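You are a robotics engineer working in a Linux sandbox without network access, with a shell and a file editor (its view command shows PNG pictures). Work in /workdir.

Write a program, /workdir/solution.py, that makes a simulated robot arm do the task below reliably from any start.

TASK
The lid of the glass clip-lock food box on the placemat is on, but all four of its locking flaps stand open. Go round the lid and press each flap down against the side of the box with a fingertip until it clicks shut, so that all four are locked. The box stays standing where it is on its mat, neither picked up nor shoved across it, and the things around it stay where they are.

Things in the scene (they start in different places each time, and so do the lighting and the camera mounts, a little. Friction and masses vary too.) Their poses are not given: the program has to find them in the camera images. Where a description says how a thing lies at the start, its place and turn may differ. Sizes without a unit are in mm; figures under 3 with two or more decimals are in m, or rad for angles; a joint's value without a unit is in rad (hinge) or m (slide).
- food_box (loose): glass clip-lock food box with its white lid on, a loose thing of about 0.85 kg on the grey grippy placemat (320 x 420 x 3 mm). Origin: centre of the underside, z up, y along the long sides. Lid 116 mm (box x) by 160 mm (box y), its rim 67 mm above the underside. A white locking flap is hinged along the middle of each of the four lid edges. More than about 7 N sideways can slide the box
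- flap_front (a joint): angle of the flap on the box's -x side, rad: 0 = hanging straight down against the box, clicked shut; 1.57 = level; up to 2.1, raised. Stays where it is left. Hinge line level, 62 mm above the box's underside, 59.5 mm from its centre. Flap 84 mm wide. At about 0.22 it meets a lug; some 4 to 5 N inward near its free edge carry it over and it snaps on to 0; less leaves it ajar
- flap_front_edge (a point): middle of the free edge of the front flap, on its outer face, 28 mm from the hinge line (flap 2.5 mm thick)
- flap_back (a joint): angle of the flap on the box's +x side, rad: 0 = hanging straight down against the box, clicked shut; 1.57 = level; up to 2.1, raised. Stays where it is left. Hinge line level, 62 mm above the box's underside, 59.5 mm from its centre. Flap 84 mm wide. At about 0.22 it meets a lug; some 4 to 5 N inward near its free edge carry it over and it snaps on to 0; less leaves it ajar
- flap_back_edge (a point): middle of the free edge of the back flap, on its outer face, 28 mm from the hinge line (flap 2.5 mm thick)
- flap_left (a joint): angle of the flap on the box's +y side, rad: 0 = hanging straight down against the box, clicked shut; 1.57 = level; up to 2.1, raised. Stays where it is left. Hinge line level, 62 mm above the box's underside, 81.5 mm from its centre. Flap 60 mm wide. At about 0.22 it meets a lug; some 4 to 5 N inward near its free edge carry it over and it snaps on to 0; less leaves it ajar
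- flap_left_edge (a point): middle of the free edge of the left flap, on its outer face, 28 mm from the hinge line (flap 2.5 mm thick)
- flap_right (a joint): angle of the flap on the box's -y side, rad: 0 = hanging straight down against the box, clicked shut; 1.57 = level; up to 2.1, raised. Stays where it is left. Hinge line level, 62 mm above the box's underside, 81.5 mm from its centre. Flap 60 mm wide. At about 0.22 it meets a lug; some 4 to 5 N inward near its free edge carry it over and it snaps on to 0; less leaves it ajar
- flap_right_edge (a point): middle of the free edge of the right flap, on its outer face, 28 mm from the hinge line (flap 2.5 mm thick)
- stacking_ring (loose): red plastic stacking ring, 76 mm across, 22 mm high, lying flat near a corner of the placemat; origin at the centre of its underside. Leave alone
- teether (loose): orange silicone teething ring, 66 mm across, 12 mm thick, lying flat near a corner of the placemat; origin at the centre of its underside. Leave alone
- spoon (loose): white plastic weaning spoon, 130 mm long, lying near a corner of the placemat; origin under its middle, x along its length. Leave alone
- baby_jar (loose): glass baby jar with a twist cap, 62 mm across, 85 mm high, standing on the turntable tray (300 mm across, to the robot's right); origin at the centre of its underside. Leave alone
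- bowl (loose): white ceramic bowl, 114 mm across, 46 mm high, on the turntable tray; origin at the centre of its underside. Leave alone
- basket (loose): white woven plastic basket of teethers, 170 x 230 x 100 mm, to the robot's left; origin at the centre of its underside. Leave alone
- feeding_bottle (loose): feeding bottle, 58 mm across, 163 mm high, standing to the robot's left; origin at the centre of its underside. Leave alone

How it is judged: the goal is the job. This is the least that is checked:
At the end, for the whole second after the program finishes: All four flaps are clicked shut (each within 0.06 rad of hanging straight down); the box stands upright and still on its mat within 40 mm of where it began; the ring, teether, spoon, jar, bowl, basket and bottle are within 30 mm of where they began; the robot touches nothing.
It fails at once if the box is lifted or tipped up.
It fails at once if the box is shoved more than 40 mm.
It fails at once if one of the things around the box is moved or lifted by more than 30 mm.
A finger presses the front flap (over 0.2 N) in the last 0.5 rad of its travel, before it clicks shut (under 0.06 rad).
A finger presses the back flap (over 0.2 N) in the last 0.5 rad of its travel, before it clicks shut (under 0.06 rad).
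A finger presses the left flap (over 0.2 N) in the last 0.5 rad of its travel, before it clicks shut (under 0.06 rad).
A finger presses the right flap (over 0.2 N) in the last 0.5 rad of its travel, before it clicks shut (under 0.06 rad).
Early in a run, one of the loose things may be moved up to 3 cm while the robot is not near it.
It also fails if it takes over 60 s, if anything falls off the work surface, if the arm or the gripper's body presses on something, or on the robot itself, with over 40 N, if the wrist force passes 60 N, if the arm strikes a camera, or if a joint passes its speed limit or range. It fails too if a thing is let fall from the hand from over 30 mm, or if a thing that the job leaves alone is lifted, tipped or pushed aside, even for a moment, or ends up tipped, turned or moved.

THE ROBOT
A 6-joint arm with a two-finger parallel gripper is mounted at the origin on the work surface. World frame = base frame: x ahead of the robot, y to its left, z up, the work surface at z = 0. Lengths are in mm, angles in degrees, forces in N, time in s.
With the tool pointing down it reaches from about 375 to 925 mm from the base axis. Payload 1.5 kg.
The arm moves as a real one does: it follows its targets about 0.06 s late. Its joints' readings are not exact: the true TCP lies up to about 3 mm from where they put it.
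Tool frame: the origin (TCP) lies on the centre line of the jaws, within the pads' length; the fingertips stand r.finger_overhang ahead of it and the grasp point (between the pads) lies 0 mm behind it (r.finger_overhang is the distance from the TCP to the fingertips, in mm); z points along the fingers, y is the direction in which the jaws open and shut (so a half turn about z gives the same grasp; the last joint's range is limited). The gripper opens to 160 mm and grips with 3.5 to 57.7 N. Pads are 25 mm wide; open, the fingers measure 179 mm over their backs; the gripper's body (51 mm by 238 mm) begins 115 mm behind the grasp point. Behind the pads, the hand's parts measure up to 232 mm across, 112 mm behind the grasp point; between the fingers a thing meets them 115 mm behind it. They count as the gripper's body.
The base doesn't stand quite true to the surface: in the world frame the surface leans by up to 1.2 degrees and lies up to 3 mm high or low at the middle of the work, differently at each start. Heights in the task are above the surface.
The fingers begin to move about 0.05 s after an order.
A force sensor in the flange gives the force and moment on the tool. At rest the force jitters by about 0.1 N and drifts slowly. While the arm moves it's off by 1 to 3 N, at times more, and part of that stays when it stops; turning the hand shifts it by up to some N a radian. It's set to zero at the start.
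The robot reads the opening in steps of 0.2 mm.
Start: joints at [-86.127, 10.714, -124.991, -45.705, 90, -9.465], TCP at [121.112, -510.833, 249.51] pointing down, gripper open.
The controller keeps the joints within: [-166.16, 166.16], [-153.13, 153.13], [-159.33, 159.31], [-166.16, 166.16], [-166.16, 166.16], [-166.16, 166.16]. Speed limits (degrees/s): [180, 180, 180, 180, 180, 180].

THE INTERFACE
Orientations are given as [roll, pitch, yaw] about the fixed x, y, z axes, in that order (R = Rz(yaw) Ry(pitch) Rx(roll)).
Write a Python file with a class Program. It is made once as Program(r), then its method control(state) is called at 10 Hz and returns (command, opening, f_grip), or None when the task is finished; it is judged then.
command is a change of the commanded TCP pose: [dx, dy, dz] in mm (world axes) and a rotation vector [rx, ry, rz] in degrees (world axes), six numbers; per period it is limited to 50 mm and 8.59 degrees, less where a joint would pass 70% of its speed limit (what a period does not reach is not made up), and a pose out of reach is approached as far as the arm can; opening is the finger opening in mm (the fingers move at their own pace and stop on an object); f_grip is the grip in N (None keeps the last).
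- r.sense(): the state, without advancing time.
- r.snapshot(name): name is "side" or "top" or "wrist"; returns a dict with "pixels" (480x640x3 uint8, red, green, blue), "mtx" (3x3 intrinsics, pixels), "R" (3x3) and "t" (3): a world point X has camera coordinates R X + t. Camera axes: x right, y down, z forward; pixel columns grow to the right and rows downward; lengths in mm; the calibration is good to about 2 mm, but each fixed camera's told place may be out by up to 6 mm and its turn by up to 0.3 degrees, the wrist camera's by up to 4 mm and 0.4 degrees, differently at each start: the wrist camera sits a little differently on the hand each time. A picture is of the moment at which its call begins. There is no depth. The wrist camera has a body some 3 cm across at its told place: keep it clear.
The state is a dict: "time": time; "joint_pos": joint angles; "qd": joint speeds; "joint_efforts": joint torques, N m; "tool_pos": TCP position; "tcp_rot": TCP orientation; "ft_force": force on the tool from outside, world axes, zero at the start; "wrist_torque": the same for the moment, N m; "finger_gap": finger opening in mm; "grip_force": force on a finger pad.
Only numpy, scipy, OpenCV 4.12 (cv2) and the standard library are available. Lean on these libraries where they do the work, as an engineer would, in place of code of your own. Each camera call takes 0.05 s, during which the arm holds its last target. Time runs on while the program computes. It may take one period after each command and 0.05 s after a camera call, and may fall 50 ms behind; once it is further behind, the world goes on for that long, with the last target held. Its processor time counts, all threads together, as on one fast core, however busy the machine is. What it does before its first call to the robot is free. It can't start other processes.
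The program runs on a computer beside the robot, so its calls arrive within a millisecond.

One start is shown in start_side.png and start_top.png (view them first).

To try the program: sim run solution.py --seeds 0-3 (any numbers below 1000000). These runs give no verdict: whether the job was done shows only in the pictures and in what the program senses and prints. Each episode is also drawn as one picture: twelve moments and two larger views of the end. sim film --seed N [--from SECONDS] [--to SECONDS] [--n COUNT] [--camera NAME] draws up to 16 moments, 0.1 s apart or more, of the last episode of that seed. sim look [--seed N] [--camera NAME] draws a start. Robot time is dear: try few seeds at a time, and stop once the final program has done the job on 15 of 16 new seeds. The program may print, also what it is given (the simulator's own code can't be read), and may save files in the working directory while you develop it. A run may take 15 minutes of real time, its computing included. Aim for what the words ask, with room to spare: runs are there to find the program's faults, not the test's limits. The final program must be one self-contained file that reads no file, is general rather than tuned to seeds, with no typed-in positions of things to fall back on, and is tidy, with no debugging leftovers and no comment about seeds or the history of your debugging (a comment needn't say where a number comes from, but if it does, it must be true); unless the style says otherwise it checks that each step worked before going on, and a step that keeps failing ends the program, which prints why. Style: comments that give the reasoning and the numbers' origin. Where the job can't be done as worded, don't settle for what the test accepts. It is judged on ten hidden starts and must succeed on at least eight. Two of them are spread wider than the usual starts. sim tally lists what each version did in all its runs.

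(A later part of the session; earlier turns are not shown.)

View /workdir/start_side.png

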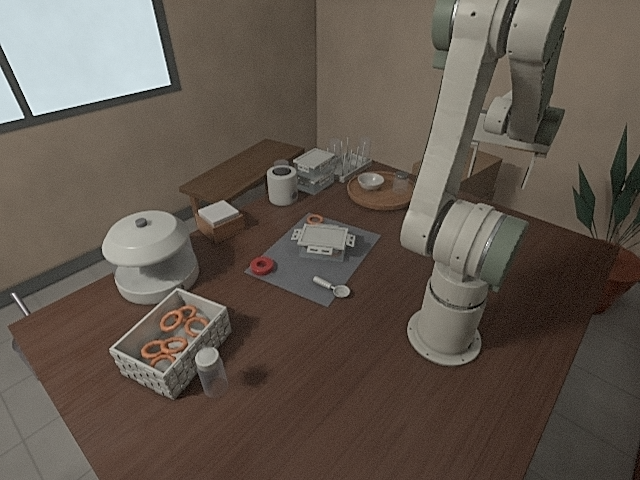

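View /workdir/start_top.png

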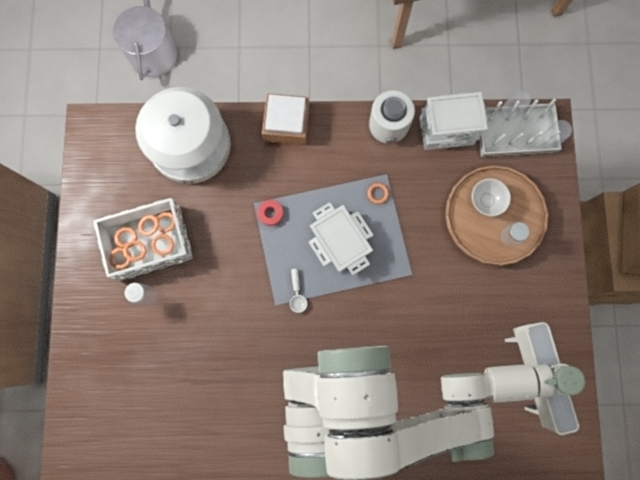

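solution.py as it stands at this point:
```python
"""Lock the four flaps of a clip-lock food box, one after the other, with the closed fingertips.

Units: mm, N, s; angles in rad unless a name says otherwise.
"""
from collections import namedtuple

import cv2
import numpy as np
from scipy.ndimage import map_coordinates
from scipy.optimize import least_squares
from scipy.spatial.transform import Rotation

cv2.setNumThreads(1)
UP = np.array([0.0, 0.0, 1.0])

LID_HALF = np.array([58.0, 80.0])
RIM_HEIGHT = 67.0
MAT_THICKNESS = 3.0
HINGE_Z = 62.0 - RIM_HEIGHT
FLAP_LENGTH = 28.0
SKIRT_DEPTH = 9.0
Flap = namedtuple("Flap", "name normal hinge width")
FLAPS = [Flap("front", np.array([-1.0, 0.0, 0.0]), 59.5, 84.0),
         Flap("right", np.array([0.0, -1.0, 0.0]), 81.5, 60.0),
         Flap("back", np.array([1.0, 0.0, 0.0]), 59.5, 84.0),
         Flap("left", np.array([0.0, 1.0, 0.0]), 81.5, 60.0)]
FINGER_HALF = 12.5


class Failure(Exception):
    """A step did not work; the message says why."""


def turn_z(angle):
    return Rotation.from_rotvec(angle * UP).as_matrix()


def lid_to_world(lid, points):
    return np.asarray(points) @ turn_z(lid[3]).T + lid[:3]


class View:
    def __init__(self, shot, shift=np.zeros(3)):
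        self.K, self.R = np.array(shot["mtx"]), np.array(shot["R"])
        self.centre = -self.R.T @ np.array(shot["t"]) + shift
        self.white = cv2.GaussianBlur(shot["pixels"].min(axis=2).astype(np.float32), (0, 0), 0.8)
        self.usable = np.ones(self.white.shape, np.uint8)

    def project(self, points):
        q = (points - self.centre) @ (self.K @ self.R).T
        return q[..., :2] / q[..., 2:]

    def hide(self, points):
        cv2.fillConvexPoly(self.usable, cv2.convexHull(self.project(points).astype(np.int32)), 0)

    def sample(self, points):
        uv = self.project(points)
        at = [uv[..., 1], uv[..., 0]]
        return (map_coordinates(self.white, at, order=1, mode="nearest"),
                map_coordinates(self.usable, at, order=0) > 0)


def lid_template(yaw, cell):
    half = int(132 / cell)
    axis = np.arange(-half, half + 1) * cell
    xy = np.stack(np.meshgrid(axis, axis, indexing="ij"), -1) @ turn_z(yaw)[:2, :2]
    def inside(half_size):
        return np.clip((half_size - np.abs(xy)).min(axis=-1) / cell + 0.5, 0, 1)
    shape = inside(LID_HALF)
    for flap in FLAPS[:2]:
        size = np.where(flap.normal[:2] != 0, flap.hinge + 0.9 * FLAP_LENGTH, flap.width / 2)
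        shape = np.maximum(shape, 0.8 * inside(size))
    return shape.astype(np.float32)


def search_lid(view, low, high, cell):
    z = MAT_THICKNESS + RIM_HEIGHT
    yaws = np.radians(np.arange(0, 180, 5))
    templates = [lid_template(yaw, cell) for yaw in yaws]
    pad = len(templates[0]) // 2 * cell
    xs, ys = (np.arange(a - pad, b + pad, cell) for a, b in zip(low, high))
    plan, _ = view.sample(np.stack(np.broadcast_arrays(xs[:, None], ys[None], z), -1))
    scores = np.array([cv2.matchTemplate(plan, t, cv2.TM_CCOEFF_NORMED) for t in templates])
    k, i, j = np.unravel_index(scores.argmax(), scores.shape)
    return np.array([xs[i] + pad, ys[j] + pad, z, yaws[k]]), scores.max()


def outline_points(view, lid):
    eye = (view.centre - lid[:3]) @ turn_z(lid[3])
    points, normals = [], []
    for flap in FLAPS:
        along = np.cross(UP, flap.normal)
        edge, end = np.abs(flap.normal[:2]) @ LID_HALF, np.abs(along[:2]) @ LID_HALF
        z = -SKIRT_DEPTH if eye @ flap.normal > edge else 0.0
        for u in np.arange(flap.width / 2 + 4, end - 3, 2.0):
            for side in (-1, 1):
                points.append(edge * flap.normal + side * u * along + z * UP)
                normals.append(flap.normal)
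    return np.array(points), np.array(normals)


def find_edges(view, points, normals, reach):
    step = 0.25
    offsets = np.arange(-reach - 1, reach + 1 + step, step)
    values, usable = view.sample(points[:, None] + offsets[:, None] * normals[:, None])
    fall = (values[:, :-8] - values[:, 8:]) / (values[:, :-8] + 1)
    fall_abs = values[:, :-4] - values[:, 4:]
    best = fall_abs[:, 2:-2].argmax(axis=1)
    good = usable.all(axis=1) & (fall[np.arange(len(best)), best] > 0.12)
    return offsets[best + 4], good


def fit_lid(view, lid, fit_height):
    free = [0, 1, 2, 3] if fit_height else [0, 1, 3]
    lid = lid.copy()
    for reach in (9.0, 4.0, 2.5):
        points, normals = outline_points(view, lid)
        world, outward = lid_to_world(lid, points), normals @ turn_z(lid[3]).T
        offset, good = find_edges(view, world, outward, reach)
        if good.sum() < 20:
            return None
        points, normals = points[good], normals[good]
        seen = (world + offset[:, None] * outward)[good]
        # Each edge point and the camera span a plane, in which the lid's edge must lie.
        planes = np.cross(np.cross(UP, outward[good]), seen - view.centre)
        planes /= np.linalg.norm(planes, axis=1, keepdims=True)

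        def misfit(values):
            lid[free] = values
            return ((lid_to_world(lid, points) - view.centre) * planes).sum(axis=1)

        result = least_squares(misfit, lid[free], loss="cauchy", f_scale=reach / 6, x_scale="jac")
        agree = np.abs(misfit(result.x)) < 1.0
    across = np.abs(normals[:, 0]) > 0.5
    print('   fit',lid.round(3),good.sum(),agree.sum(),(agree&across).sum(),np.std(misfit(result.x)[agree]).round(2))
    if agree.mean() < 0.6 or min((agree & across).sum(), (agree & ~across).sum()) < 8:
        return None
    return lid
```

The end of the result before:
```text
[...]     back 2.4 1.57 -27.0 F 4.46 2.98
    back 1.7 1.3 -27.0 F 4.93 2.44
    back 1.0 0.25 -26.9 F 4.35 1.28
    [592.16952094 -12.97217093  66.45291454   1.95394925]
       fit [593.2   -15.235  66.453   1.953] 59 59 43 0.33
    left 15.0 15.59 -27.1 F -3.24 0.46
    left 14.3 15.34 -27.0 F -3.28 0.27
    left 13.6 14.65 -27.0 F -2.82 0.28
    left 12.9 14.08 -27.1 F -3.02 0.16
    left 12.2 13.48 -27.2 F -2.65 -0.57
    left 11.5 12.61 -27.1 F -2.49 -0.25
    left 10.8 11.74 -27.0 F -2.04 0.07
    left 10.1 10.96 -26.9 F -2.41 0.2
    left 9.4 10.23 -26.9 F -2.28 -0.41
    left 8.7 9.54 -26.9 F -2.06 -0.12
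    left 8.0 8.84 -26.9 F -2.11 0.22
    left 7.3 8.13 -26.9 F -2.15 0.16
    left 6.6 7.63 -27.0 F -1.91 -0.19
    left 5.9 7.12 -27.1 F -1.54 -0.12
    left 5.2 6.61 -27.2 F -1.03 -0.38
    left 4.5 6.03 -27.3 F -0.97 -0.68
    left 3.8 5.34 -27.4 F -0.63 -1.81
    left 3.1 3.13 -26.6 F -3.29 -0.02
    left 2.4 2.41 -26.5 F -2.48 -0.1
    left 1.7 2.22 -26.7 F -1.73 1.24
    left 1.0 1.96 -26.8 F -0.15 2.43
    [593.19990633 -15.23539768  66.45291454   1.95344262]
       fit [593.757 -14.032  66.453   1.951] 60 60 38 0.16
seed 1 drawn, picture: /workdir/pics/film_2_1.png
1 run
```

```bash
cd /workdir; python3 -c "
import cv2,numpy as np
I=[cv2.imread(f'd/w{i}.png') for i in range(2,11)]
cv2.imwrite('m.png',np.vstack([np.hstack(I[i:i+3]) for i in (0,3,6)]))
import pickle
sh,log=pickle.load(open('d/ex2.pk','rb'))
np.set_printoptions(suppress=True,precision=2,linewidth=150)
for t,p,st in log:
  if t in('touch','down0','down1'): print(t,round(st['time'],1),p,st['tool_pos']-p,st['ft_force'],st['tcp_rot'])
J=np.array([np.radians(s['joint_pos']) for _,_,s in log]);P=np.array([s['tool_pos'] for _,_,s in log])
r=P[:,0]*np.cos(J[:,0])+P[:,1]*np.sin(J[:,0]);a=J[:,1];b=a-J[:,2];c=b+J[:,3]
A=np.vstack([np.c_[np.ones_like(a),0*a,np.sin(a),np.sin(b),np.sin(c),np.cos(c)],np.c_[0*a,np.ones_like(a),np.cos(a),np.cos(b),np.cos(c),-np.sin(c)]])
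x=np.linalg.lstsq(A,np.r_[r,P[:,2]],rcond=None);print(x[:2]);print(np.degrees(J).min(0),np.degrees(J).max(0))
"
```

View /workdir/m.png

```text
touch 6.8 [592.92 -12.23  85.32] [ 0.89 -2.2   5.32] [ 0.51  0.88 -0.4 ] [179.98  -0.71 -68.22]
touch 6.9 [592.92 -12.23  84.72] [ 1.28 -2.17  5.82] [0.39 1.17 0.09] [-179.95   -0.73  -68.22]
touch 7.0 [592.92 -12.23  84.12] [ 0.95 -2.17  5.26] [0.86 0.74 0.23] [179.99  -0.7  -68.22]
touch 7.1 [592.92 -12.23  83.52] [ 0.84 -2.17  4.94] [0.32 1.   0.52] [179.97  -0.68 -68.22]
touch 7.2 [592.92 -12.23  82.92] [ 0.5  -2.07  4.59] [0.65 0.92 0.23] [179.93  -0.66 -68.22]
touch 7.3 [592.92 -12.23  82.32] [ 0.42 -2.09  4.48] [0.42 0.34 0.57] [179.92  -0.66 -68.22]
touch 7.4 [592.92 -12.23  81.72] [ 0.36 -2.03  4.4 ] [0.37 0.44 0.36] [179.91  -0.64 -68.22]
touch 7.5 [592.92 -12.23  81.12] [ 0.33 -2.04  4.39] [0.23 0.64 0.63] [179.91  -0.64 -68.22]
touch 7.6 [592.92 -12.23  80.52] [ 0.29 -2.05  4.36] [0.21 0.8  0.23] [179.9   -0.64 -68.22]
touch 7.7 [592.92 -12.23  79.92] [ 0.28 -2.02  4.34] [0.66 0.69 0.77] [179.9   -0.64 -68.22]
touch 7.8 [592.92 -12.23  79.32] [ 0.27 -2.05  4.33] [0.5  0.68 1.08] [179.9   -0.64 -68.22]
touch 7.9 [592.92 -12.23  78.72] [ 0.29 -2.05  4.35] [0.41 0.47 0.62] [179.91  -0.64 -68.22]
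touch 8.0 [592.92 -12.23  78.12] [ 0.26 -2.05  4.32] [0.75 0.66 0.95] [179.9   -0.64 -68.22]
touch 8.1 [592.92 -12.23  77.52] [ 0.26 -2.04  4.32] [0.64 0.62 0.91] [179.9   -0.64 -68.22]
touch 8.2 [592.92 -12.23  76.92] [ 0.28 -2.03  4.35] [0.81 0.96 0.34] [179.9   -0.64 -68.22]
touch 8.3 [592.92 -12.23  76.32] [ 0.26 -2.03  4.32] [0.34 0.53 0.61] [179.9   -0.64 -68.22]
touch 8.4 [592.92 -12.23  75.72] [ 0.24 -2.04  4.32] [0.65 0.65 0.89] [179.9   -0.64 -68.22]
touch 8.5 [592.92 -12.23  75.12] [ 0.26 -2.02  4.32] [0.25 0.71 0.78] [179.9   -0.64 -68.21]
touch 8.6 [592.92 -12.23  74.52] [ 0.26 -2.04  4.32] [0.47 0.85 0.47] [179.9   -0.64 -68.22]
touch 8.7 [592.92 -12.23  73.92] [ 0.28 -2.02  4.33] [0.37 0.69 0.46] [179.9   -0.64 -68.22]
touch 8.8 [592.92 -12.23  73.32] [ 0.25 -2.02  4.31] [0.43 0.5  0.71] [179.9   -0.64 -68.22]
touch 8.9 [592.92 -12.23  72.72] [ 0.25 -2.02  4.32] [0.08 0.85 0.53] [179.9   -0.64 -68.22]
touch 9.0 [592.92 -12.23  72.12] [ 0.27 -2.02  4.33] [0.46 0.63 0.32] [179.9   -0.64 -68.22]
touch 9.1 [592.92 -12.23  71.52] [ 0.25 -2.03  4.32] [0.5  0.54 0.64] [179.9   -0.64 -68.22]
touch 9.2 [592.92 -12.23  70.92] [ 0.24 -2.02  4.29] [0.69 0.63 0.85] [179.9   -0.64 -68.22]
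touch 9.3 [592.92 -12.23  70.32] [ 0.25 -2.03  4.33] [0.46 0.92 0.5 ] [179.9   -0.64 -68.22]
touch 9.4 [592.92 -12.23  69.72] [ 0.32 -2.06  4.72] [-4.93  1.62  9.15] [179.93  -0.67 -68.21]
touch 9.5 [592.92 -12.23  69.72] [ 0.31 -2.02  4.69] [-6.51  1.75 11.64] [179.95  -0.69 -68.2 ]
touch 9.6 [592.92 -12.23  69.72] [ 0.3  -2.06  4.68] [-6.48  1.85 11.8 ] [179.95  -0.69 -68.21]
touch 9.7 [592.92 -12.23  73.63] [ 0.12 -2.06  1.15] [1.46 0.81 0.03] [179.89  -0.62 -68.22]
touch 9.8 [592.92 -12.23  82.22] [-1.58 -1.71 -3.24] [ 1.05  0.75 -1.18] [179.62  -0.46 -68.21]
touch 9.9 [592.92 -12.23  90.81] [-0.09 -1.98 -0.58] [0.53 0.77 0.16] [179.89  -0.64 -68.22]
touch 10.0 [592.92 -12.23  94.72] [ 1.28 -2.06  4.41] [1.07 1.35 1.05] [-179.86   -0.77  -68.21]
touch 10.9 [609.22 -53.1   85.32] [ 0.45 -2.25  4.49] [0.9  0.89 0.06] [179.91  -0.63 -68.23]
touch 11.0 [609.22 -53.1   84.72] [ 0.35 -2.07  4.88] [0.68 0.84 0.25] [179.91  -0.64 -68.22]
touch 11.1 [609.22 -53.1   84.12] [ 0.37 -2.04  4.84] [0.8  0.74 0.15] [179.92  -0.64 -68.21]
touch 11.2 [609.22 -53.1   83.52] [ 0.26 -2.02  4.58] [0.7  0.85 0.46] [179.9   -0.64 -68.21]
touch 11.3 [609.22 -53.1   82.92] [ 0.24 -1.99  4.42] [0.69 0.92 0.38] [179.9   -0.63 -68.21]
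touch 11.4 [609.22 -53.1   82.32] [ 0.24 -2.01  4.36] [0.79 0.66 0.15] [179.9   -0.63 -68.21]
touch 11.5 [609.22 -53.1   81.72] [ 0.24 -1.99  4.32] [0.89 0.34 0.44] [179.9   -0.63 -68.21]
touch 11.6 [609.22 -53.1   81.12] [ 0.23 -2.    4.31] [0.42 0.6  0.18] [179.9   -0.63 -68.21]
touch 11.7 [609.22 -53.1   80.52] [ 0.26 -2.01  4.33] [0.72 0.2  0.35] [179.9   -0.63 -68.21]
touch 11.8 [609.22 -53.1   79.92] [ 0.24 -2.    4.32] [0.67 0.54 0.24] [179.9   -0.64 -68.21]
touch 11.9 [609.22 -53.1   79.32] [ 0.26 -2.    4.35] [0.5  0.62 0.36] [179.91  -0.64 -68.21]
touch 12.0 [609.22 -53.1   78.72] [ 0.25 -1.99  4.32] [1.01 0.3  0.34] [179.9   -0.63 -68.21]
touch 12.1 [609.22 -53.1   78.12] [ 0.27 -2.01  4.33] [0.76 0.53 0.37] [179.91  -0.63 -68.21]
touch 12.2 [609.22 -53.1   77.52] [ 0.25 -2.02  4.31] [0.94 0.61 0.59] [179.9   -0.63 -68.21]
touch 12.3 [609.22 -53.1   76.92] [ 0.25 -2.01  4.32] [0.63 0.49 0.5 ] [179.9   -0.63 -68.21]
touch 12.4 [609.22 -53.1   76.32] [ 0.26 -2.02  4.33] [0.55 0.3  0.85] [179.9   -0.64 -68.21]
touch 12.5 [609.22 -53.1   75.72] [ 0.25 -2.04  4.34] [0.34 0.77 1.15] [179.9   -0.64 -68.22]
touch 12.6 [609.22 -53.1   75.12] [ 0.26 -2.01  4.32] [0.7  0.76 1.02] [179.9   -0.64 -68.21]
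touch 12.7 [609.22 -53.1   74.52] [ 0.27 -2.04  4.33] [0.21 0.65 1.1 ] [179.9   -0.64 -68.21]
touch 12.8 [609.22 -53.1   73.92] [ 0.24 -2.    4.32] [0.55 0.83 0.76] [179.9   -0.64 -68.22]
touch 12.9 [609.22 -53.1   73.32] [ 0.25 -2.03  4.31] [0.57 0.83 0.99] [179.9   -0.64 -68.21]
touch 13.0 [609.22 -53.1   72.72] [ 0.34 -2.06  4.73] [-4.24  1.75  8.11] [179.92  -0.68 -68.23]
touch 13.1 [609.22 -53.1   72.72] [ 0.47 -2.1   4.71] [-4.22  2.16  8.78] [179.96  -0.7  -68.23]
touch 13.2 [609.22 -53.1   72.72] [ 0.51 -2.09  4.71] [-3.9   1.73  8.71] [179.96  -0.7  -68.23]
touch 13.3 [609.22 -53.1   76.63] [ 0.18 -2.08  1.15] [ 1.61  1.2  -0.07] [179.89  -0.64 -68.23]
touch 13.4 [609.22 -53.1   85.22] [-1.58 -1.65 -3.29] [ 0.16  0.45 -2.18] [179.62  -0.45 -68.22]
touch 13.5 [609.22 -53.1   93.81] [-0.09 -1.98 -0.55] [0.83 0.51 0.11] [179.89  -0.64 -68.22]
touch 13.6 [609.22 -53.1   97.72] [ 1.32 -2.17  4.51] [0.62 0.55 1.16] [-179.87   -0.8   -68.21]
down0 14.4 [625.15 -93.04  99.7 ] [ 0.28 -2.53  4.52] [ 0.2   0.91 -0.06] [179.9   -0.62 -68.29]
down0 14.5 [625.15 -93.04  97.59] [ 0.5  -2.28  5.75] [0.24 1.11 0.54] [179.93  -0.65 -68.27]
down0 14.6 [625.15 -93.04  94.32] [ 0.47 -2.14  6.15] [0.74 1.15 0.5 ] [179.93  -0.65 -68.26]
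down0 14.7 [625.15 -93.04  90.1 ] [ 0.27 -2.03  6.2 ] [0.58 0.59 0.83] [179.9   -0.63 -68.25]
down0 14.8 [625.15 -93.04  85.16] [ 0.23 -2.    6.35] [0.62 0.49 0.47] [179.89  -0.62 -68.25]
down0 14.9 [625.15 -93.04  79.68] [ 0.23 -1.98  6.5 ] [0.42 1.07 0.67] [179.89  -0.62 -68.25]
down0 15.0 [625.15 -93.04  73.9 ] [ 0.21 -2.    6.59] [ 0.52 -0.21  0.69] [179.89  -0.62 -68.25]
down0 15.1 [625.15 -93.04  68.01] [ 0.22 -1.99  6.62] [0.11 0.39 0.56] [179.89  -0.62 -68.25]
down0 15.2 [625.15 -93.04  62.22] [ 0.22 -1.95  6.58] [0.02 0.94 0.15] [179.9   -0.61 -68.25]
down0 15.3 [625.15 -93.04  56.75] [ 0.07 -1.92  6.36] [0.67 1.24 0.07] [179.89  -0.61 -68.25]
down0 15.4 [625.15 -93.04  51.8 ] [-0.27 -1.85  5.88] [1.06 0.4  1.33] [179.85  -0.59 -68.25]
down0 15.5 [625.15 -93.04  47.59] [-0.44 -1.51  5.37] [0.66 2.6  0.8 ] [179.86  -0.53 -68.25]
down0 15.6 [625.15 -93.04  44.32] [-0.26 -2.04  5.07] [0.24 0.6  0.08] [179.84  -0.61 -68.25]
down0 15.7 [625.15 -93.04  42.2 ] [-0.14 -1.96  4.58] [0.48 0.91 0.  ] [179.84  -0.62 -68.24]
down0 15.8 [625.15 -93.04  41.45] [-0.07 -2.05  3.95] [ 0.4   0.71 -0.32] [179.85  -0.62 -68.25]
down0 15.9 [625.15 -93.04  41.45] [ 0.16 -2.09  3.94] [0.37 0.96 0.24] [179.88  -0.65 -68.24]
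down0 16.0 [625.15 -93.04  41.45] [ 0.26 -2.08  3.99] [0.33 0.75 0.38] [179.89  -0.65 -68.24]
down0 16.1 [625.15 -93.04  41.45] [ 0.3  -2.12  4.07] [0.13 0.61 0.26] [179.9   -0.66 -68.24]
down1 22.9 [693.38  28.43  99.7 ] [ 0.26 -1.71  4.45] [0.82 7.41 0.44] [179.9   -0.62  21.79]
down1 23.0 [693.38  28.43  97.59] [ 0.46 -1.87  6.08] [0.48 7.82 0.54] [179.88  -0.67  21.78]
down1 23.1 [693.38  28.43  94.32] [ 0.96 -2.03  7.08] [0.33 7.47 0.21] [179.84  -0.75  21.77]
down1 23.2 [693.38  28.43  90.1 ] [ 0.35 -2.04  6.57] [1.53 7.09 0.54] [179.89  -0.65  21.76]
down1 23.3 [693.38  28.43  85.16] [ 0.19 -2.05  6.45] [0.21 7.25 0.94] [179.9   -0.63  21.76]
down1 23.4 [693.38  28.43  79.68] [ 0.23 -2.1   6.59] [0.56 7.63 0.63] [179.9   -0.63  21.76]
down1 23.5 [693.38  28.43  73.9 ] [ 0.22 -2.06  6.65] [0.95 7.18 0.12] [179.9   -0.62  21.76]
down1 23.6 [693.38  28.43  68.01] [ 0.21 -2.06  6.66] [0.6  6.99 0.71] [179.9   -0.62  21.76]
down1 23.7 [693.38  28.43  62.22] [ 0.1  -2.07  6.5 ] [0.05 6.78 0.22] [179.91  -0.61  21.76]
down1 23.8 [693.38  28.43  56.75] [-0.07 -2.08  6.25] [0.57 6.37 1.05] [179.91  -0.6   21.76]
down1 23.9 [693.38  28.43  51.8 ] [-0.3  -2.05  5.89] [0.29 6.81 0.81] [179.92  -0.59  21.76]
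down1 24.0 [693.38  28.43  47.59] [-0.49 -1.98  5.29] [0.51 7.94 0.21] [179.94  -0.56  21.76]
down1 24.1 [693.38  28.43  44.32] [-0.24 -2.28  5.27] [-3.79  6.91  6.19] [179.87  -0.57  21.76]
down1 24.2 [693.38  28.43  42.2 ] [-0.   -2.    4.69] [-0.03  7.73  0.51] [179.92  -0.61  21.76]
down1 24.3 [693.38  28.43  41.45] [-0.17 -2.06  3.81] [0.46 6.93 0.24] [179.93  -0.58  21.76]
down1 24.4 [693.38  28.43  41.45] [ 0.13 -2.03  3.83] [0.3  7.53 0.36] [179.91  -0.62  21.76]
down1 24.5 [693.38  28.43  41.45] [ 0.22 -2.06  3.93] [0.45 7.59 0.11] [179.9   -0.63  21.76]
down1 24.6 [693.38  28.43  41.45] [ 0.24 -2.04  3.93] [0.39 7.46 0.2 ] [179.9   -0.64  21.76]
(array([  0.84, 339.59, 420.46, 333.93, 205.64, 264.18]), array([0.01]))
[ -86.14   11.03 -138.55  -92.97   89.07  -40.61] [  -0.74   50.98 -101.82  -45.37   90.49   67.49]
```

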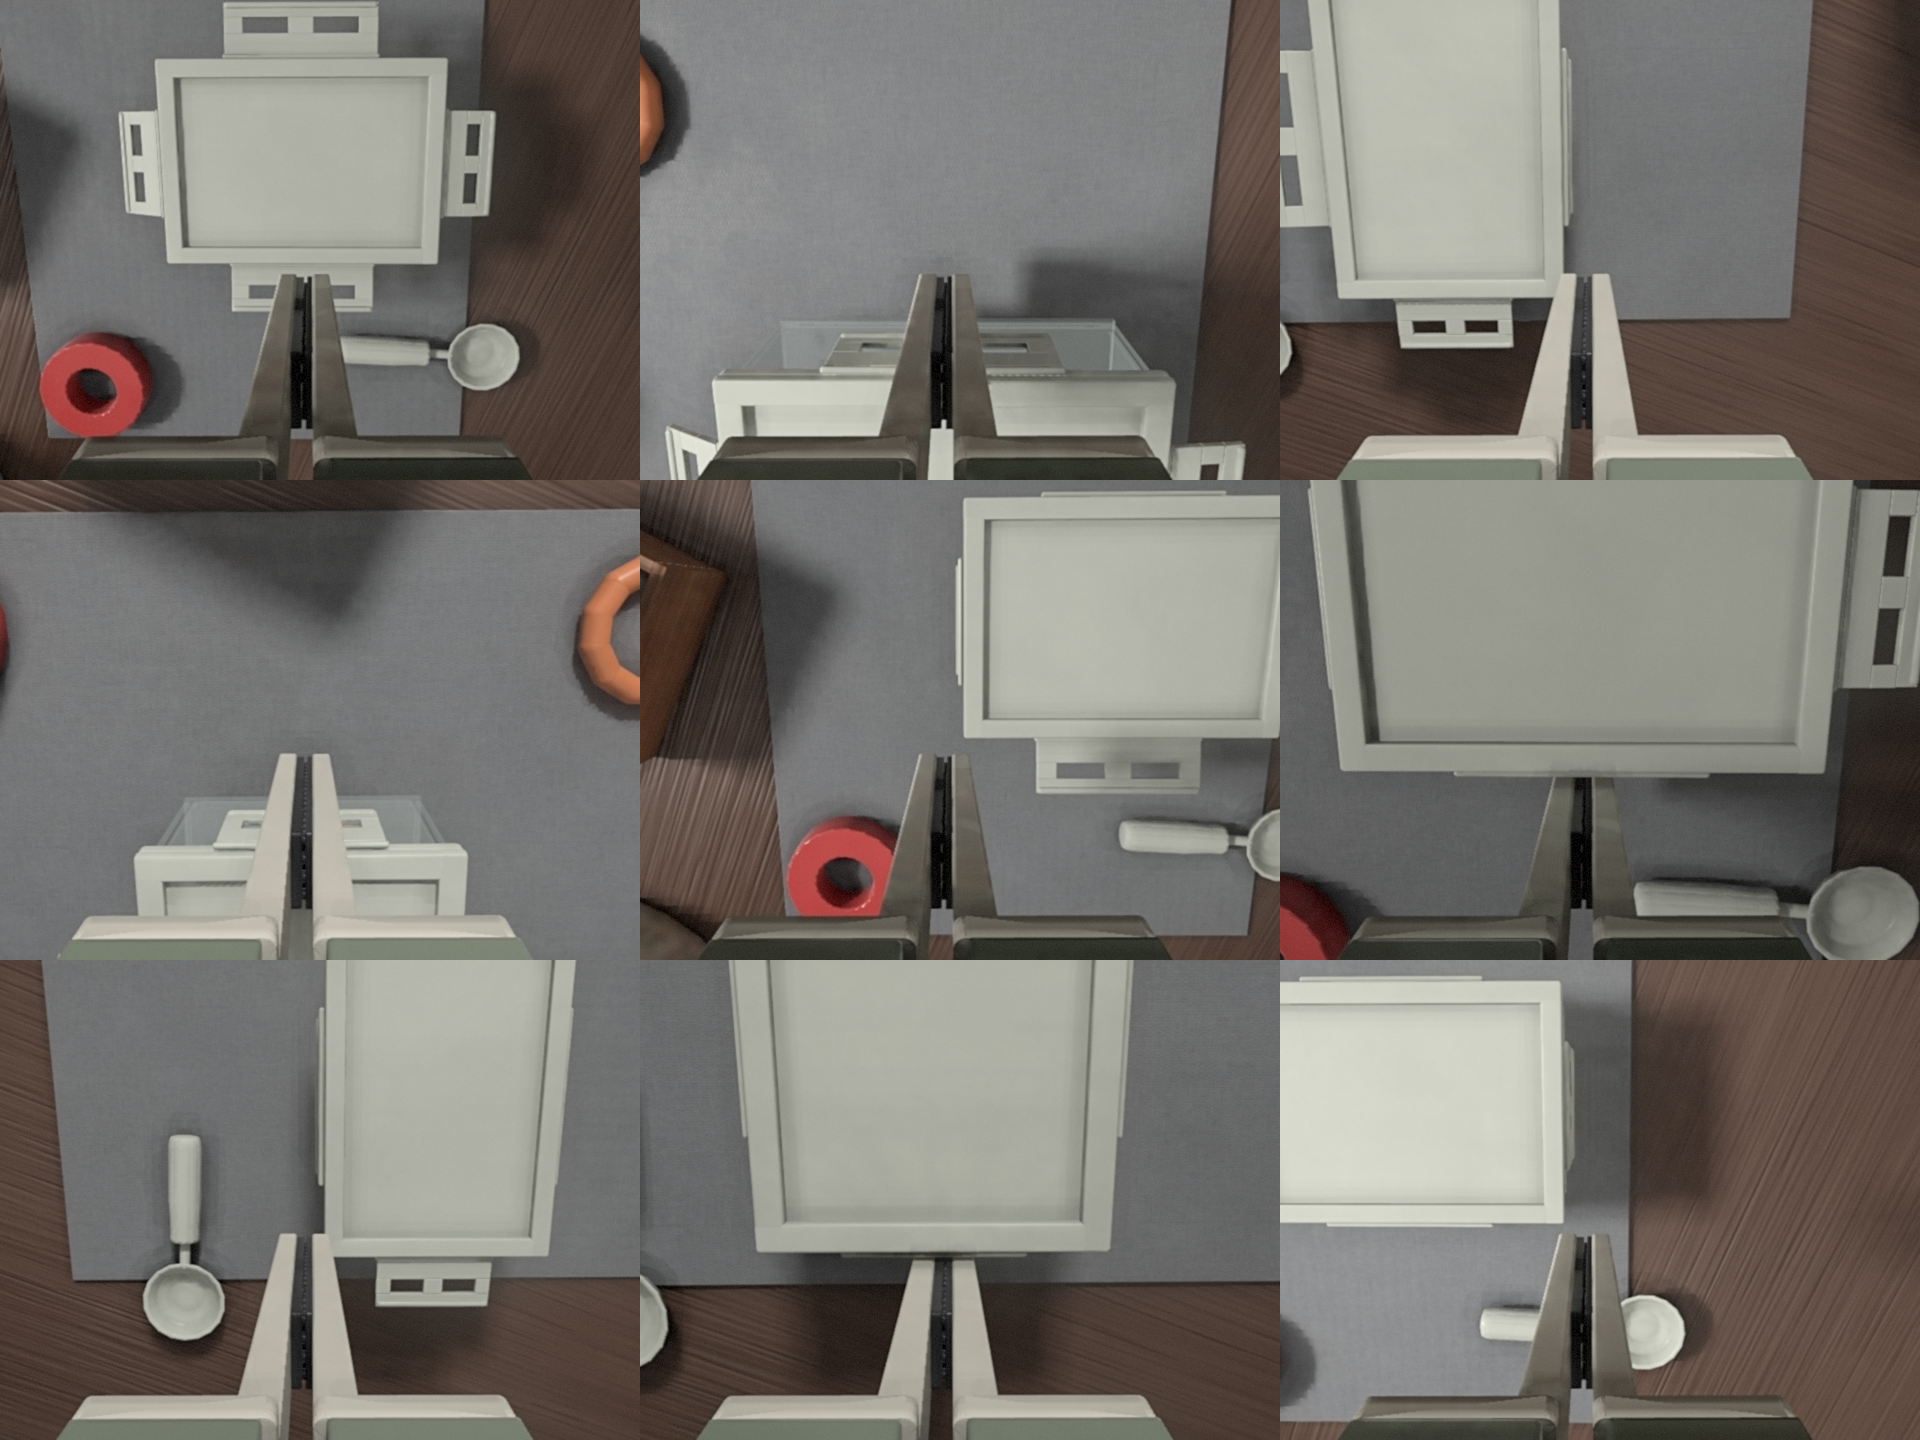

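```bash
cd /workdir; cat > solution.py <<'E'
"""Lock the four flaps of a clip-lock food box, one after the other, with the closed fingertips.

1. The top camera finds the box roughly.
2. The wrist camera measures the lid from two hand turns, which also shows the camera's own
   mounting error; a light touch on the lid gives its height.
3. Going round the lid, each flap is folded down from above and then pressed in at its free edge.
4. After each press the wrist camera looks straight down that side of the box: it checks that the
   flap lies flat and measures the lid again, in case the box has crept.

Units are mm, N, s and rad unless a comment says otherwise. A lid pose is [x, y, z, yaw] of the
centre of the lid's rim; the lid frame has its origin there and the box's axes.
"""
from collections import namedtuple

import cv2
import numpy as np
from scipy.ndimage import map_coordinates
from scipy.optimize import least_squares
from scipy.spatial.transform import Rotation

cv2.setNumThreads(1)  # all threads' processor time counts, so more of them gain nothing
UP = np.array([0.0, 0.0, 1.0])

# The box, from the task's description.
LID_HALF = np.array([58.0, 80.0])
RIM_ABOVE_SURFACE = 3.0 + 67.0  # mat and box
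HINGE_Z = 62.0 - 67.0           # in the lid frame
FLAP_LENGTH = 28.0
Flap = namedtuple("Flap", "name normal hinge width")
# In order round the lid. The box looks the same after a half turn, so the names may be swapped
# with their opposites; the work is the same.
FLAPS = [Flap("front", np.array([-1.0, 0.0, 0.0]), 59.5, 84.0),
         Flap("right", np.array([0.0, -1.0, 0.0]), 81.5, 60.0),
         Flap("back", np.array([1.0, 0.0, 0.0]), 59.5, 84.0),
         Flap("left", np.array([0.0, 1.0, 0.0]), 81.5, 60.0)]
LID_RECESS = 3.0   # the lid's middle lies this far below its rim, measured by touching both
SKIRT_DEPTH = 9.0  # the lid's side wall, judged from wrist pictures

# The robot.
FINGER_HALF = 12.5    # half the pad's width; the fingers press with this narrow side
WRIST_HEIGHT = 264.0  # wrist above the TCP, fitted to joint and TCP readings
INNER_RADIUS = 395.0  # the given inner reach of 375, and 20 to keep the elbow off its limit
TURN_RATE = np.radians(82.0)  # just under the 8.59 degrees that a period allows
PERIOD = 0.1

# Way of the fingertip's inner corner, as (outward, upward) from the hinge line. A rib crosses the
# flap about 25 from the hinge and snags a tip that slides over it. So the tip folds the flap from
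# above that rib, lets go (the flap stays where it is left) and comes back at the free edge.
HOVER = (16.0, 27.0)     # 13 above the edge of a flap raised to 2.1 rad, which is at (24, 14)
FOLDED = (12.0, -15.5)   # 20 from the hinge; leaves the flap near 0.6 rad, its edge 17 out
CLEAR = (23.0, -17.0)
BESIDE = (22.0, -26.0)
NEAR_LUG = (10.5, -28.5)  # the lug (0.22 rad) is felt from 8 out and gives way at about 5
# The last stretch slopes down: the finger's friction then loads the box on to its mat, where it
# holds better. The tip ends about 30 above the mat, clear of the ring (22 high).
PRESS_SLOPE = 0.35
PRESS_STEP = 0.7    # per period
PRESS_END = 3.3     # between the click (5) and meeting the shut flap (felt at about 2.6)
PRESS_DEEPER = 1.5  # added at each new try
PRESS_LIMIT = 7.0   # the given force that can slide the box
BUMP_LIMIT = 10.0   # folding takes about 1 N and the sensor errs by up to 3 N or so in motion
SHUT_OVERHANG = 5.5  # the edge stands about 2.6 out when shut, 28 sin 0.22 = 6.1 more at the lug

TRIES = 3
LAST_PRESS_START = 51.0  # a press and its check take under 8 of the 60 s


class Failure(Exception):
    """A step did not work; the message says why."""


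def wrap(angle, period):
    return (angle + period / 2) % period - period / 2


def turn_z(angle):
    return Rotation.from_rotvec(angle * UP).as_matrix()


def lid_to_world(lid, points):
    return np.asarray(points) @ turn_z(lid[3]).T + lid[:3]


def tool_rotation(state):
    return Rotation.from_euler("xyz", state["tcp_rot"], degrees=True)


def hand_down(pos, yaw):
    """Fingers down; close to the base they lean just enough to keep the wrist within reach."""
    radius = np.hypot(pos[0], pos[1])
    lean = np.arcsin(max(INNER_RADIUS - radius, 0.0) / WRIST_HEIGHT)
    return (Rotation.from_rotvec(lean * np.cross(UP, pos) / radius)
            * Rotation.from_euler("xyz", [np.pi, 0.0, yaw]))


# ---------------------------------------------------------------- seeing

class View:
    """A picture that is read at world points. `shift` corrects the camera's told place."""

    def __init__(self, shot, shift=0.0):
        self.K, self.R = np.array(shot["mtx"]), np.array(shot["R"])
        self.centre = -self.R.T @ np.array(shot["t"]) + shift
        # The weakest colour channel is high only on white things, not on the rings or the wood.
        self.white = cv2.GaussianBlur(shot["pixels"].min(axis=2).astype(np.float32), (0, 0), 0.8)
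        self.usable = np.ones(self.white.shape, np.uint8)

    def project(self, points):
        q = (points - self.centre) @ (self.K @ self.R).T
        return q[..., :2] / q[..., 2:]

    def hide(self, corners):
        """Mark what a convex body with these corners covers as unusable."""
        cv2.fillConvexPoly(self.usable, cv2.convexHull(self.project(corners).astype(np.int32)), 0)

    def sample(self, points):
        """Whiteness at the points, and whether each is in the picture and not hidden."""
        uv = self.project(points)
        at = [uv[..., 1], uv[..., 0]]
        return (map_coordinates(self.white, at, order=1, mode="nearest"),
                map_coordinates(self.usable, at, order=0) > 0)


def lid_template(yaw, cell):
    """Plan of the lid with its flaps open, in cells of the given size."""
    half = int(132 / cell)  # the flaps' far corners (114 from the centre) and some mat
    axis = np.arange(-half, half + 1) * cell
    xy = np.stack(np.meshgrid(axis, axis, indexing="ij"), -1) @ turn_z(yaw)[:2, :2]

    def rectangle(half_size):
        return np.clip((half_size - np.abs(xy)).min(axis=-1) / cell + 0.5, 0, 1)

    shape = rectangle(LID_HALF)
    for flap in FLAPS[:2]:  # one rectangle makes a pair of opposite flaps
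        # They seem shorter as they are seldom level, and darker as they have windows.
        size = np.where(flap.normal[:2] != 0, flap.hinge + 0.9 * FLAP_LENGTH, flap.width / 2)
        shape = np.maximum(shape, 0.8 * rectangle(size))
    return cv2.GaussianBlur(shape.astype(np.float32), (0, 0), 0.7)


def search_lid(view, low, high, cell):
    """Best match of the lid's plan with its centre between two corners: (lid pose, correlation)."""
    def outline(image):
        # Without this high-pass any white blob, such as the other boxes, matches nearly as well.
        return image - cv2.GaussianBlur(image, (0, 0), 16.0 / cell)

    yaws = np.radians(np.arange(0, 180, 4))
    templates = [outline(lid_template(yaw, cell)) for yaw in yaws]
    pad = len(templates[0]) // 2 * cell
    xs, ys = (np.arange(a - pad, b + pad, cell) for a, b in zip(low, high))
    grid = np.stack(np.broadcast_arrays(xs[:, None], ys[None], RIM_ABOVE_SURFACE), -1)
    plan = outline(view.sample(grid)[0])
    scores = np.array([cv2.matchTemplate(plan, t, cv2.TM_CCOEFF_NORMED) for t in templates])
    k, i, j = np.unravel_index(scores.argmax(), scores.shape)
    return np.array([xs[i] + pad, ys[j] + pad, RIM_ABOVE_SURFACE, yaws[k]]), scores.max()


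def outline_points(view, lid):
    """Points and normals (lid frame) of the lid's outline beside the flaps, which no flap moves."""
    eye = (view.centre - lid[:3]) @ turn_z(lid[3])
    points, normals = [], []
    for flap in FLAPS:
        along = np.cross(UP, flap.normal)
        edge, end = np.abs(flap.normal[:2]) @ LID_HALF, np.abs(along[:2]) @ LID_HALF
        # From outside a side, its outline is the skirt's lower edge and not the rim.
        z = -SKIRT_DEPTH if eye @ flap.normal > edge else 0.0
        for u in np.arange(flap.width / 2 + 4, end - 3, 2.0):
            points += [edge * flap.normal + side * u * along + z * UP for side in (-1, 1)]
            normals += [flap.normal] * 2
    return np.array(points), np.array(normals)


def find_edges(view, points, normals, reach):
    """Distance along each normal to the steepest fall from white, and whether it is a clear one."""
    offsets = np.arange(-reach - 1, reach + 1.25, 0.25)
    values, usable = view.sample(points[:, None] + offsets[:, None] * normals[:, None])
    best = (values[:, 2:-6] - values[:, 6:-2]).argmax(axis=1)  # fall over 1 mm about best + 4
    rows = np.arange(len(best))
    # The mat is some 0.6 times as bright as the lid; 0.88 lets in weaker edges but not noise.
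    clear = values[rows, best + 8] < 0.88 * values[rows, best]
    return offsets[best + 4], clear & usable.all(axis=1)


def fit_lid(view, guess, fit_height):
    """Refine a lid pose on its edges; its known size gives the height. None if they don't fit."""
    free = [0, 1, 2, 3] if fit_height else [0, 1, 3]
    lid = guess.copy()
    for reach in (9.0, 4.0, 2.5):  # the search narrows as the pose improves
        points, normals = outline_points(view, lid)
        world, outward = lid_to_world(lid, points), normals @ turn_z(lid[3]).T
        offset, good = find_edges(view, world, outward, reach)
        if good.sum() < 20:
            return None
        points, normals = points[good], normals[good]
        seen = (world + offset[:, None] * outward)[good]
        # An edge seen at a point spans a plane with the camera; the lid's edge must lie in it.
        planes = np.cross(np.cross(UP, outward[good]), seen - view.centre)
        planes /= np.linalg.norm(planes, axis=1, keepdims=True)

        def misfit(values):
            lid[free] = values
            return ((lid_to_world(lid, points) - view.centre) * planes).sum(axis=1)

        result = least_squares(misfit, lid[free], loss="cauchy", f_scale=reach / 6, x_scale="jac")
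        agree = np.abs(misfit(result.x)) < 1.0  # true edges scatter by about 0.3
    long_side = normals[:, 0] != 0
    if agree.mean() < 0.6 or min((agree & long_side).sum(), (agree & ~long_side).sum()) < 6:
        return None
    return lid


def flap_overhang(view, lid, flap):
    """How far the flap sticks out beyond its hinge line, seen from straight above it."""
    out = np.arange(-6.0, FLAP_LENGTH, 0.25)
    along = np.linspace(-0.45, 0.45, 25)[:, None, None] * flap.width * np.cross(UP, flap.normal)
    strip = along + (flap.hinge + out)[:, None] * flap.normal + (HINGE_Z - FLAP_LENGTH) * UP
    values, _ = view.sample(lid_to_world(lid, strip))
    # The median along the flap ignores a spoon that crosses beneath it.
    profile = np.median(values, axis=0)
    rim = profile[out < -3].mean()
    # Just beyond the edge of a flap that rests on its lug, the mat shows.
    mat = profile[(out > 11) & (out < 14)].mean()
    if mat > 0.88 * rim:
        return FLAP_LENGTH  # no mat to be seen: the flap is wide open
    # A low threshold, so that the flap's steep and shaded face still counts as flap.
    dark = profile < mat + 0.25 * (rim - mat)
    return out[dark.argmax()]


# ---------------------------------------------------------------- acting

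class Program:
    """Each step is a generator that yields one command per period."""

    def __init__(self, r):
        self.r = r
        self.state = r.sense()
        self.adopt_measured_pose()
        self.yaw = np.radians(self.state["tcp_rot"][2])
        self.lid = None
        self.camera_shift = np.zeros(3)  # the wrist camera's mounting error, in the tool frame
        self.steps = self.run()

    def control(self, state):
        self.state = state
        return next(self.steps, None)

    def run(self):
        try:
            yield from self.find_box()
            yield from self.survey()
            yield from self.touch_lid()
            for flap, following in zip(FLAPS, FLAPS[1:] + FLAPS[:1]):
                yield from self.lock(flap, following)
            print("All four flaps are shut.")
        except Failure as why:
            print("Stopped:", why)
            yield from self.move(self.pos + 60 * UP)
        yield from self.wait(2)

    # Motion

    def adopt_measured_pose(self):
        """Commands are changes, so the commanded pose is kept here, starting from a reading."""
        self.pos, self.rot = np.array(self.state["tool_pos"]), tool_rotation(self.state)

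    def command(self, pos, rot):
        change = np.r_[pos - self.pos, (rot * self.rot.inv()).as_rotvec(degrees=True)]
        self.pos, self.rot = pos, rot
        return change, 0.0, 10.0  # the fingers stay closed, lightly, to make one fingertip

    def wait(self, periods):
        for _ in range(periods):
            yield self.command(self.pos, self.rot)

    def move(self, goal, yaw=None, speed=250.0):
        """Smooth move that bends round the base, so that it never cuts inside the arm's reach."""
        def cylindrical(p, turn):
            return np.array([np.hypot(p[0], p[1]), np.arctan2(p[1], p[0]), p[2], turn])

        start = cylindrical(self.pos, self.yaw)
        end = cylindrical(goal, self.yaw if yaw is None else yaw)
        length = np.linalg.norm(goal - self.pos)
        # A smoothstep peaks at 1.5 times its mean speed and accelerates at 6 length / time^2,
        # here held to 1200 mm/s^2.
        duration = max(1.5 * length / speed, 1.5 * abs(end[3] - start[3]) / TURN_RATE,
                       np.sqrt(6 * length / 1200), PERIOD)
        periods = int(np.ceil(duration / PERIOD))
        for u in np.arange(1, periods + 1) / periods:
            radius, bearing, z, self.yaw = start + (end - start) * u * u * (3 - 2 * u)
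            pos = np.array([radius * np.cos(bearing), radius * np.sin(bearing), z])
            yield self.command(pos, hand_down(pos, self.yaw))

    def force(self):
        return np.array(self.state["ft_force"])

    def outward(self, flap):
        return turn_z(self.lid[3]) @ flap.normal

    def yaw_for(self, flap):
        """Tool x across the flap's hinge: the long gripper body then lies along the box's side,
        where it sticks out least. Of the two such turns, the one nearer the last joint's middle."""
        normal, bearing = self.outward(flap), np.arctan2(self.lid[1], self.lid[0])
        return bearing + wrap(np.arctan2(normal[1], normal[0]) - bearing, np.pi)

    def tcp_at(self, flap, out, up):
        """TCP position that puts the fingertip's inner corner at (out, up) from the hinge line."""
        return lid_to_world(self.lid, (flap.hinge + out + FINGER_HALF) * flap.normal
                            + (HINGE_Z + up + self.r.finger_overhang) * UP)

    # Finding the box

    def wrist_view(self):
        state = self.r.sense()
        rot = tool_rotation(state)
        view = View(self.r.snapshot("wrist"), rot.apply(self.camera_shift))
        # The closed fingers and the carriages behind them, as boxes in the tool frame; sized from
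        # wrist pictures, with room for the camera's mounting error.
        for half_x, half_y, ends in ((17, 15, (15, -110)), (24, 45, (-96, -110))):
            corners = [[x, y, z] for x in (-half_x, half_x) for y in (-half_y, half_y) for z in ends]
            view.hide(rot.apply(corners) + state["tool_pos"])
        return view

    def find_box(self):
        """Search the part of the surface ahead of the robot that is within its reach."""
        for _ in range(TRIES):
            self.lid, score = search_lid(View(self.r.snapshot("top")), (350, -500), (950, 500), 4.0)
            if score > 0.42:  # in 30 starts the box scored over 0.5 and nothing else over 0.35
                return
            yield from self.wait(3)
        raise Failure(f"the top camera does not show the box (best match {score:.2f})")

    def overview(self, yaw, fit_height):
        """Measure the lid from above its middle. It may have been moved by 30 since last seen."""
        for attempt in range(TRIES):
            # 45 back along tool x centres the lid in the part of the picture above the fingers.
            height = 110 + 25 * attempt
            yield from self.move(self.lid[:3] + height * UP - 45 * turn_z(yaw)[:, 0], yaw, 450.0)
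            yield from self.wait(3)
            view = self.wrist_view()
            guess, _ = search_lid(view, self.lid[:2] - 60, self.lid[:2] + 60, 3.0)
            guess[2] = self.lid[2]
            guess[3] = self.lid[3] + wrap(guess[3] - self.lid[3], np.pi)  # keep the flaps' names
            lid = fit_lid(view, guess, fit_height)
            if lid is not None:
                self.lid = lid
                return
        raise Failure("the wrist camera cannot make out the lid's edges")

    def survey(self):
        """The camera's mounting error turns with the hand and the box does not, so two views a
        quarter turn apart separate them."""
        for _ in range(TRIES):
            yield from self.overview(self.yaw_for(FLAPS[1]), fit_height=True)
            first, first_rot = self.lid, tool_rotation(self.state).as_matrix()
            # Before its first move the arm reads some 4 mm off its commanded pose; now, at rest
            # after a move, the two agree.
            yield from self.wait(1)
            self.adopt_measured_pose()
            yield from self.overview(self.yaw_for(FLAPS[0]), fit_height=True)
            rot = tool_rotation(self.state).as_matrix()
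            shift = np.linalg.solve((first_rot - rot)[:2, :2], (self.lid - first)[:2])
            # The given 4 mm and 0.4 degrees make about 6; much more means that the box moved.
            if np.linalg.norm(shift) < 9.0:
                self.camera_shift[:2] = shift
                self.lid[:3] += rot @ self.camera_shift
                return
        raise Failure("the wrist camera's two views of the lid keep disagreeing")

    def touch_lid(self):
        """The camera leaves the height open by some 6 mm, too much for a flap of 28: feel for it."""
        margin = 8.0
        expected = self.lid[:3] + (self.r.finger_overhang - LID_RECESS) * UP
        yield from self.move(expected + margin * UP)
        yield from self.wait(3)
        rest = self.force()[2]
        while self.pos[2] > expected[2] - margin - 2:
            if self.force()[2] - rest < 4.0:  # above the sensor's error in motion
                yield self.command(self.pos - 0.6 * UP, self.rot)  # about 12 N in contact
                continue
            yield from self.wait(1)
            if self.force()[2] - rest >= 4.0:  # a true contact is still there at rest
                error = self.state["tool_pos"][2] - expected[2]
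                self.lid[2] += error
                self.camera_shift[2] = -error  # tool z points down
                yield from self.move(self.pos + 30 * UP)
                return
        raise Failure("the fingertip did not meet the lid where the camera saw it")

    # Locking a flap

    def lock(self, flap, following):
        for attempt in range(TRIES):
            if self.state["time"] > LAST_PRESS_START:
                raise Failure(f"no time is left to press the {flap.name} flap")
            yield from self.move(self.tcp_at(flap, *HOVER), self.yaw_for(flap))
            yield from self.wait(1)
            if (yield from self.fold(flap)):
                yield from self.press(flap, PRESS_END - attempt * PRESS_DEEPER)
                yield from self.move(self.pos + 9 * self.outward(flap))  # don't drag the flap up
            yield from self.move(np.r_[self.pos[:2], self.tcp_at(flap, *HOVER)[2]])
            overhang = yield from self.inspect(flap, self.yaw_for(following))
            print(f"{flap.name} flap: its edge stands {overhang:.1f} mm out from the hinge line")
            if overhang < SHUT_OVERHANG:
                return
        raise Failure(f"the {flap.name} flap is not shut after {TRIES} presses")

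    def fold(self, flap):
        """Fold the flap down to just short of its lug. False if the finger bumps into something."""
        rest = self.force()
        for point, speed in ((FOLDED, 70.0), (CLEAR, 70.0), (BESIDE, 50.0), (NEAR_LUG, 40.0)):
            for command in self.move(self.tcp_at(flap, *point), speed=speed):
                yield command
                if np.linalg.norm(self.force() - rest) > BUMP_LIMIT:
                    print(f"{flap.name} flap: the finger met something while folding it")
                    return False
        return True

    def press(self, flap, end):
        """Creep inward until the measured tip is `end` from the hinge line. The arm gives by about
        2 mm before the lug does, so the command may run up to 4 ahead."""
        outward, hinge = self.outward(flap), self.tcp_at(flap, 0.0, 0.0)
        yield from self.wait(1)
        rest = self.force()
        for out in np.arange(NEAR_LUG[0] - PRESS_STEP, end - 4.0, -PRESS_STEP):
            pos = self.tcp_at(flap, out, NEAR_LUG[1] - PRESS_SLOPE * (NEAR_LUG[0] - max(out, 2.0)))
            yield self.command(pos, hand_down(pos, self.yaw))
            if ((self.state["tool_pos"] - hinge) @ outward < end
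                    or (self.force() - rest) @ outward > PRESS_LIMIT):
                break

    def inspect(self, flap, yaw):
        """Look down the flap's side; update the lid pose and return the flap's overhang.

        With the hand turned for the next flap the fingers are beside this one in the picture. The
        camera is 72 along tool x from the TCP; stepping back by 55 brings it nearly over the flap.
        """
        over_flap = lid_to_world(self.lid, (flap.hinge + 6) * flap.normal + 85 * UP)
        for _ in range(2):
            yield from self.move(over_flap - 55 * turn_z(yaw)[:, 0], yaw)
            yield from self.wait(2)
            view = self.wrist_view()
            lid = fit_lid(view, self.lid, fit_height=False)
            if lid is not None:
                self.lid = lid
                return flap_overhang(view, lid, flap)
            yield from self.overview(yaw, fit_height=False)
        raise Failure(f"the lid cannot be made out from above the {flap.name} flap")
E
cat > mk.py <<'E'
# builds dbg.py = solution.py + logging wrapper
import sys
s=open('solution.py').read()
s+='''
import pickle,time as _t
_P=Program; _fit=fit_lid; _ov=flap_overhang; _D=dict(shots=[],log=[],insp=[])
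def fit_lid(v,g,h):
    l=_fit(v,g,h); print('  fit',None if l is None else l.round(3)); return l
def flap_overhang(v,l,f):
    _D['insp'].append((len(_D['shots'])-1,l.copy(),f.name)); return _ov(v,l,f)
class Program(_P):
    tag=''
    def control(s,st):
        _D['log'].append((s.tag,s.pos.copy(),st)); c=_P.control(s,st)
        if c is None:
            pickle.dump(_D,open('/workdir/d/run_%d.pk'%(_t.time()*1000),'wb')); print('shift',s.camera_shift.round(1),'j3min',min(x[2]['joint_pos'][2] for x in _D['log']).round(1))
        return c
    def wrist_view(s):
        v=_P.wrist_view(s); _D['shots'].append((v.white.astype(np.uint8),v.usable,v.K,v.R,v.centre)); return v
    def fold(s,f):
        n=len(_D['log']); ok=yield from _P.fold(s,f); F=np.array([x[2]['ft_force'] for x in _D['log'][n-1:]]); F=F-F[0]
        print('  t %.1f fold maxF %.1f'%(s.state['time'],np.linalg.norm(F,axis=1).max())); return ok
    def press(s,f,end):
        n=len(_D['log']); yield from _P.press(s,f,end); L=_D['log'][n:]; o=s.outward(f); h=s.tcp_at(f,0,0)
        print('  s',' '.join('%.1f'%((x[2]['tool_pos']-h)@o) for x in L),'| h %.1f'%(L[-1][2]['tool_pos']-h)[2],'| F',' '.join('%.1f'%((x[2]['ft_force']-L[0][2]['ft_force'])@o) for x in L))
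'''
s+='\n'+'\n'.join(sys.argv[1:])+'\n'
open('dbg.py','w').write(s)
E
python3 mk.py "PRESS_END=7.8" "PRESS_DEEPER=4.5" "LAST_PRESS_START=52"; sim run dbg.py --seeds 27
```

```text
seed 27: stopped at 14.36 s: the program stopped with an error, or used up its computing time (14.36 s, 0.16 s of it while the program computed)
  peaks (forces smoothed over 0.04 s; joint_speed as a share of its limit): {'wrist_N': 14.98, 'joint_speed': 0.47}
  printed:
    Traceback (most recent call last):
      File "/workdir/dbg.py", line 459, in control
        _D['log'].append((s.tag,s.pos.copy(),st)); c=_P.control(s,st)
                                                     ~~~~~~~~~~^^^^^^
      File "/workdir/dbg.py", line 246, in control
        return next(self.steps, None)
      File "/workdir/dbg.py", line 254, in run
        yield from self.lock(flap, following)
      File "/workdir/dbg.py", line 402, in lock
        overhang = yield from self.inspect(flap, self.yaw_for(following))
                   ^^^^^^^^^^^^^^^^^^^^^^^^^^^^^^^^^^^^^^^^^^^^^^^^^^^^^^
      File "/workdir/dbg.py", line 443, in inspect
        lid = fit_lid(view, self.lid, fit_height=False)
    TypeError: fit_lid() got an unexpected keyword argument 'fit_height'
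      fit [547.956 -69.166  68.966   2.612]
      fit [542.572 -71.685  68.695   2.613]
      t 10.9 fold maxF 1.4
      s 10.4 10.6 10.0 9.0 8.2 7.7 | h -29.1 | F 0.0 -0.1 0.0 0.1 0.3 0.3
seed 27 drawn, picture: /workdir/pics/film_3_27.png
1 run
```

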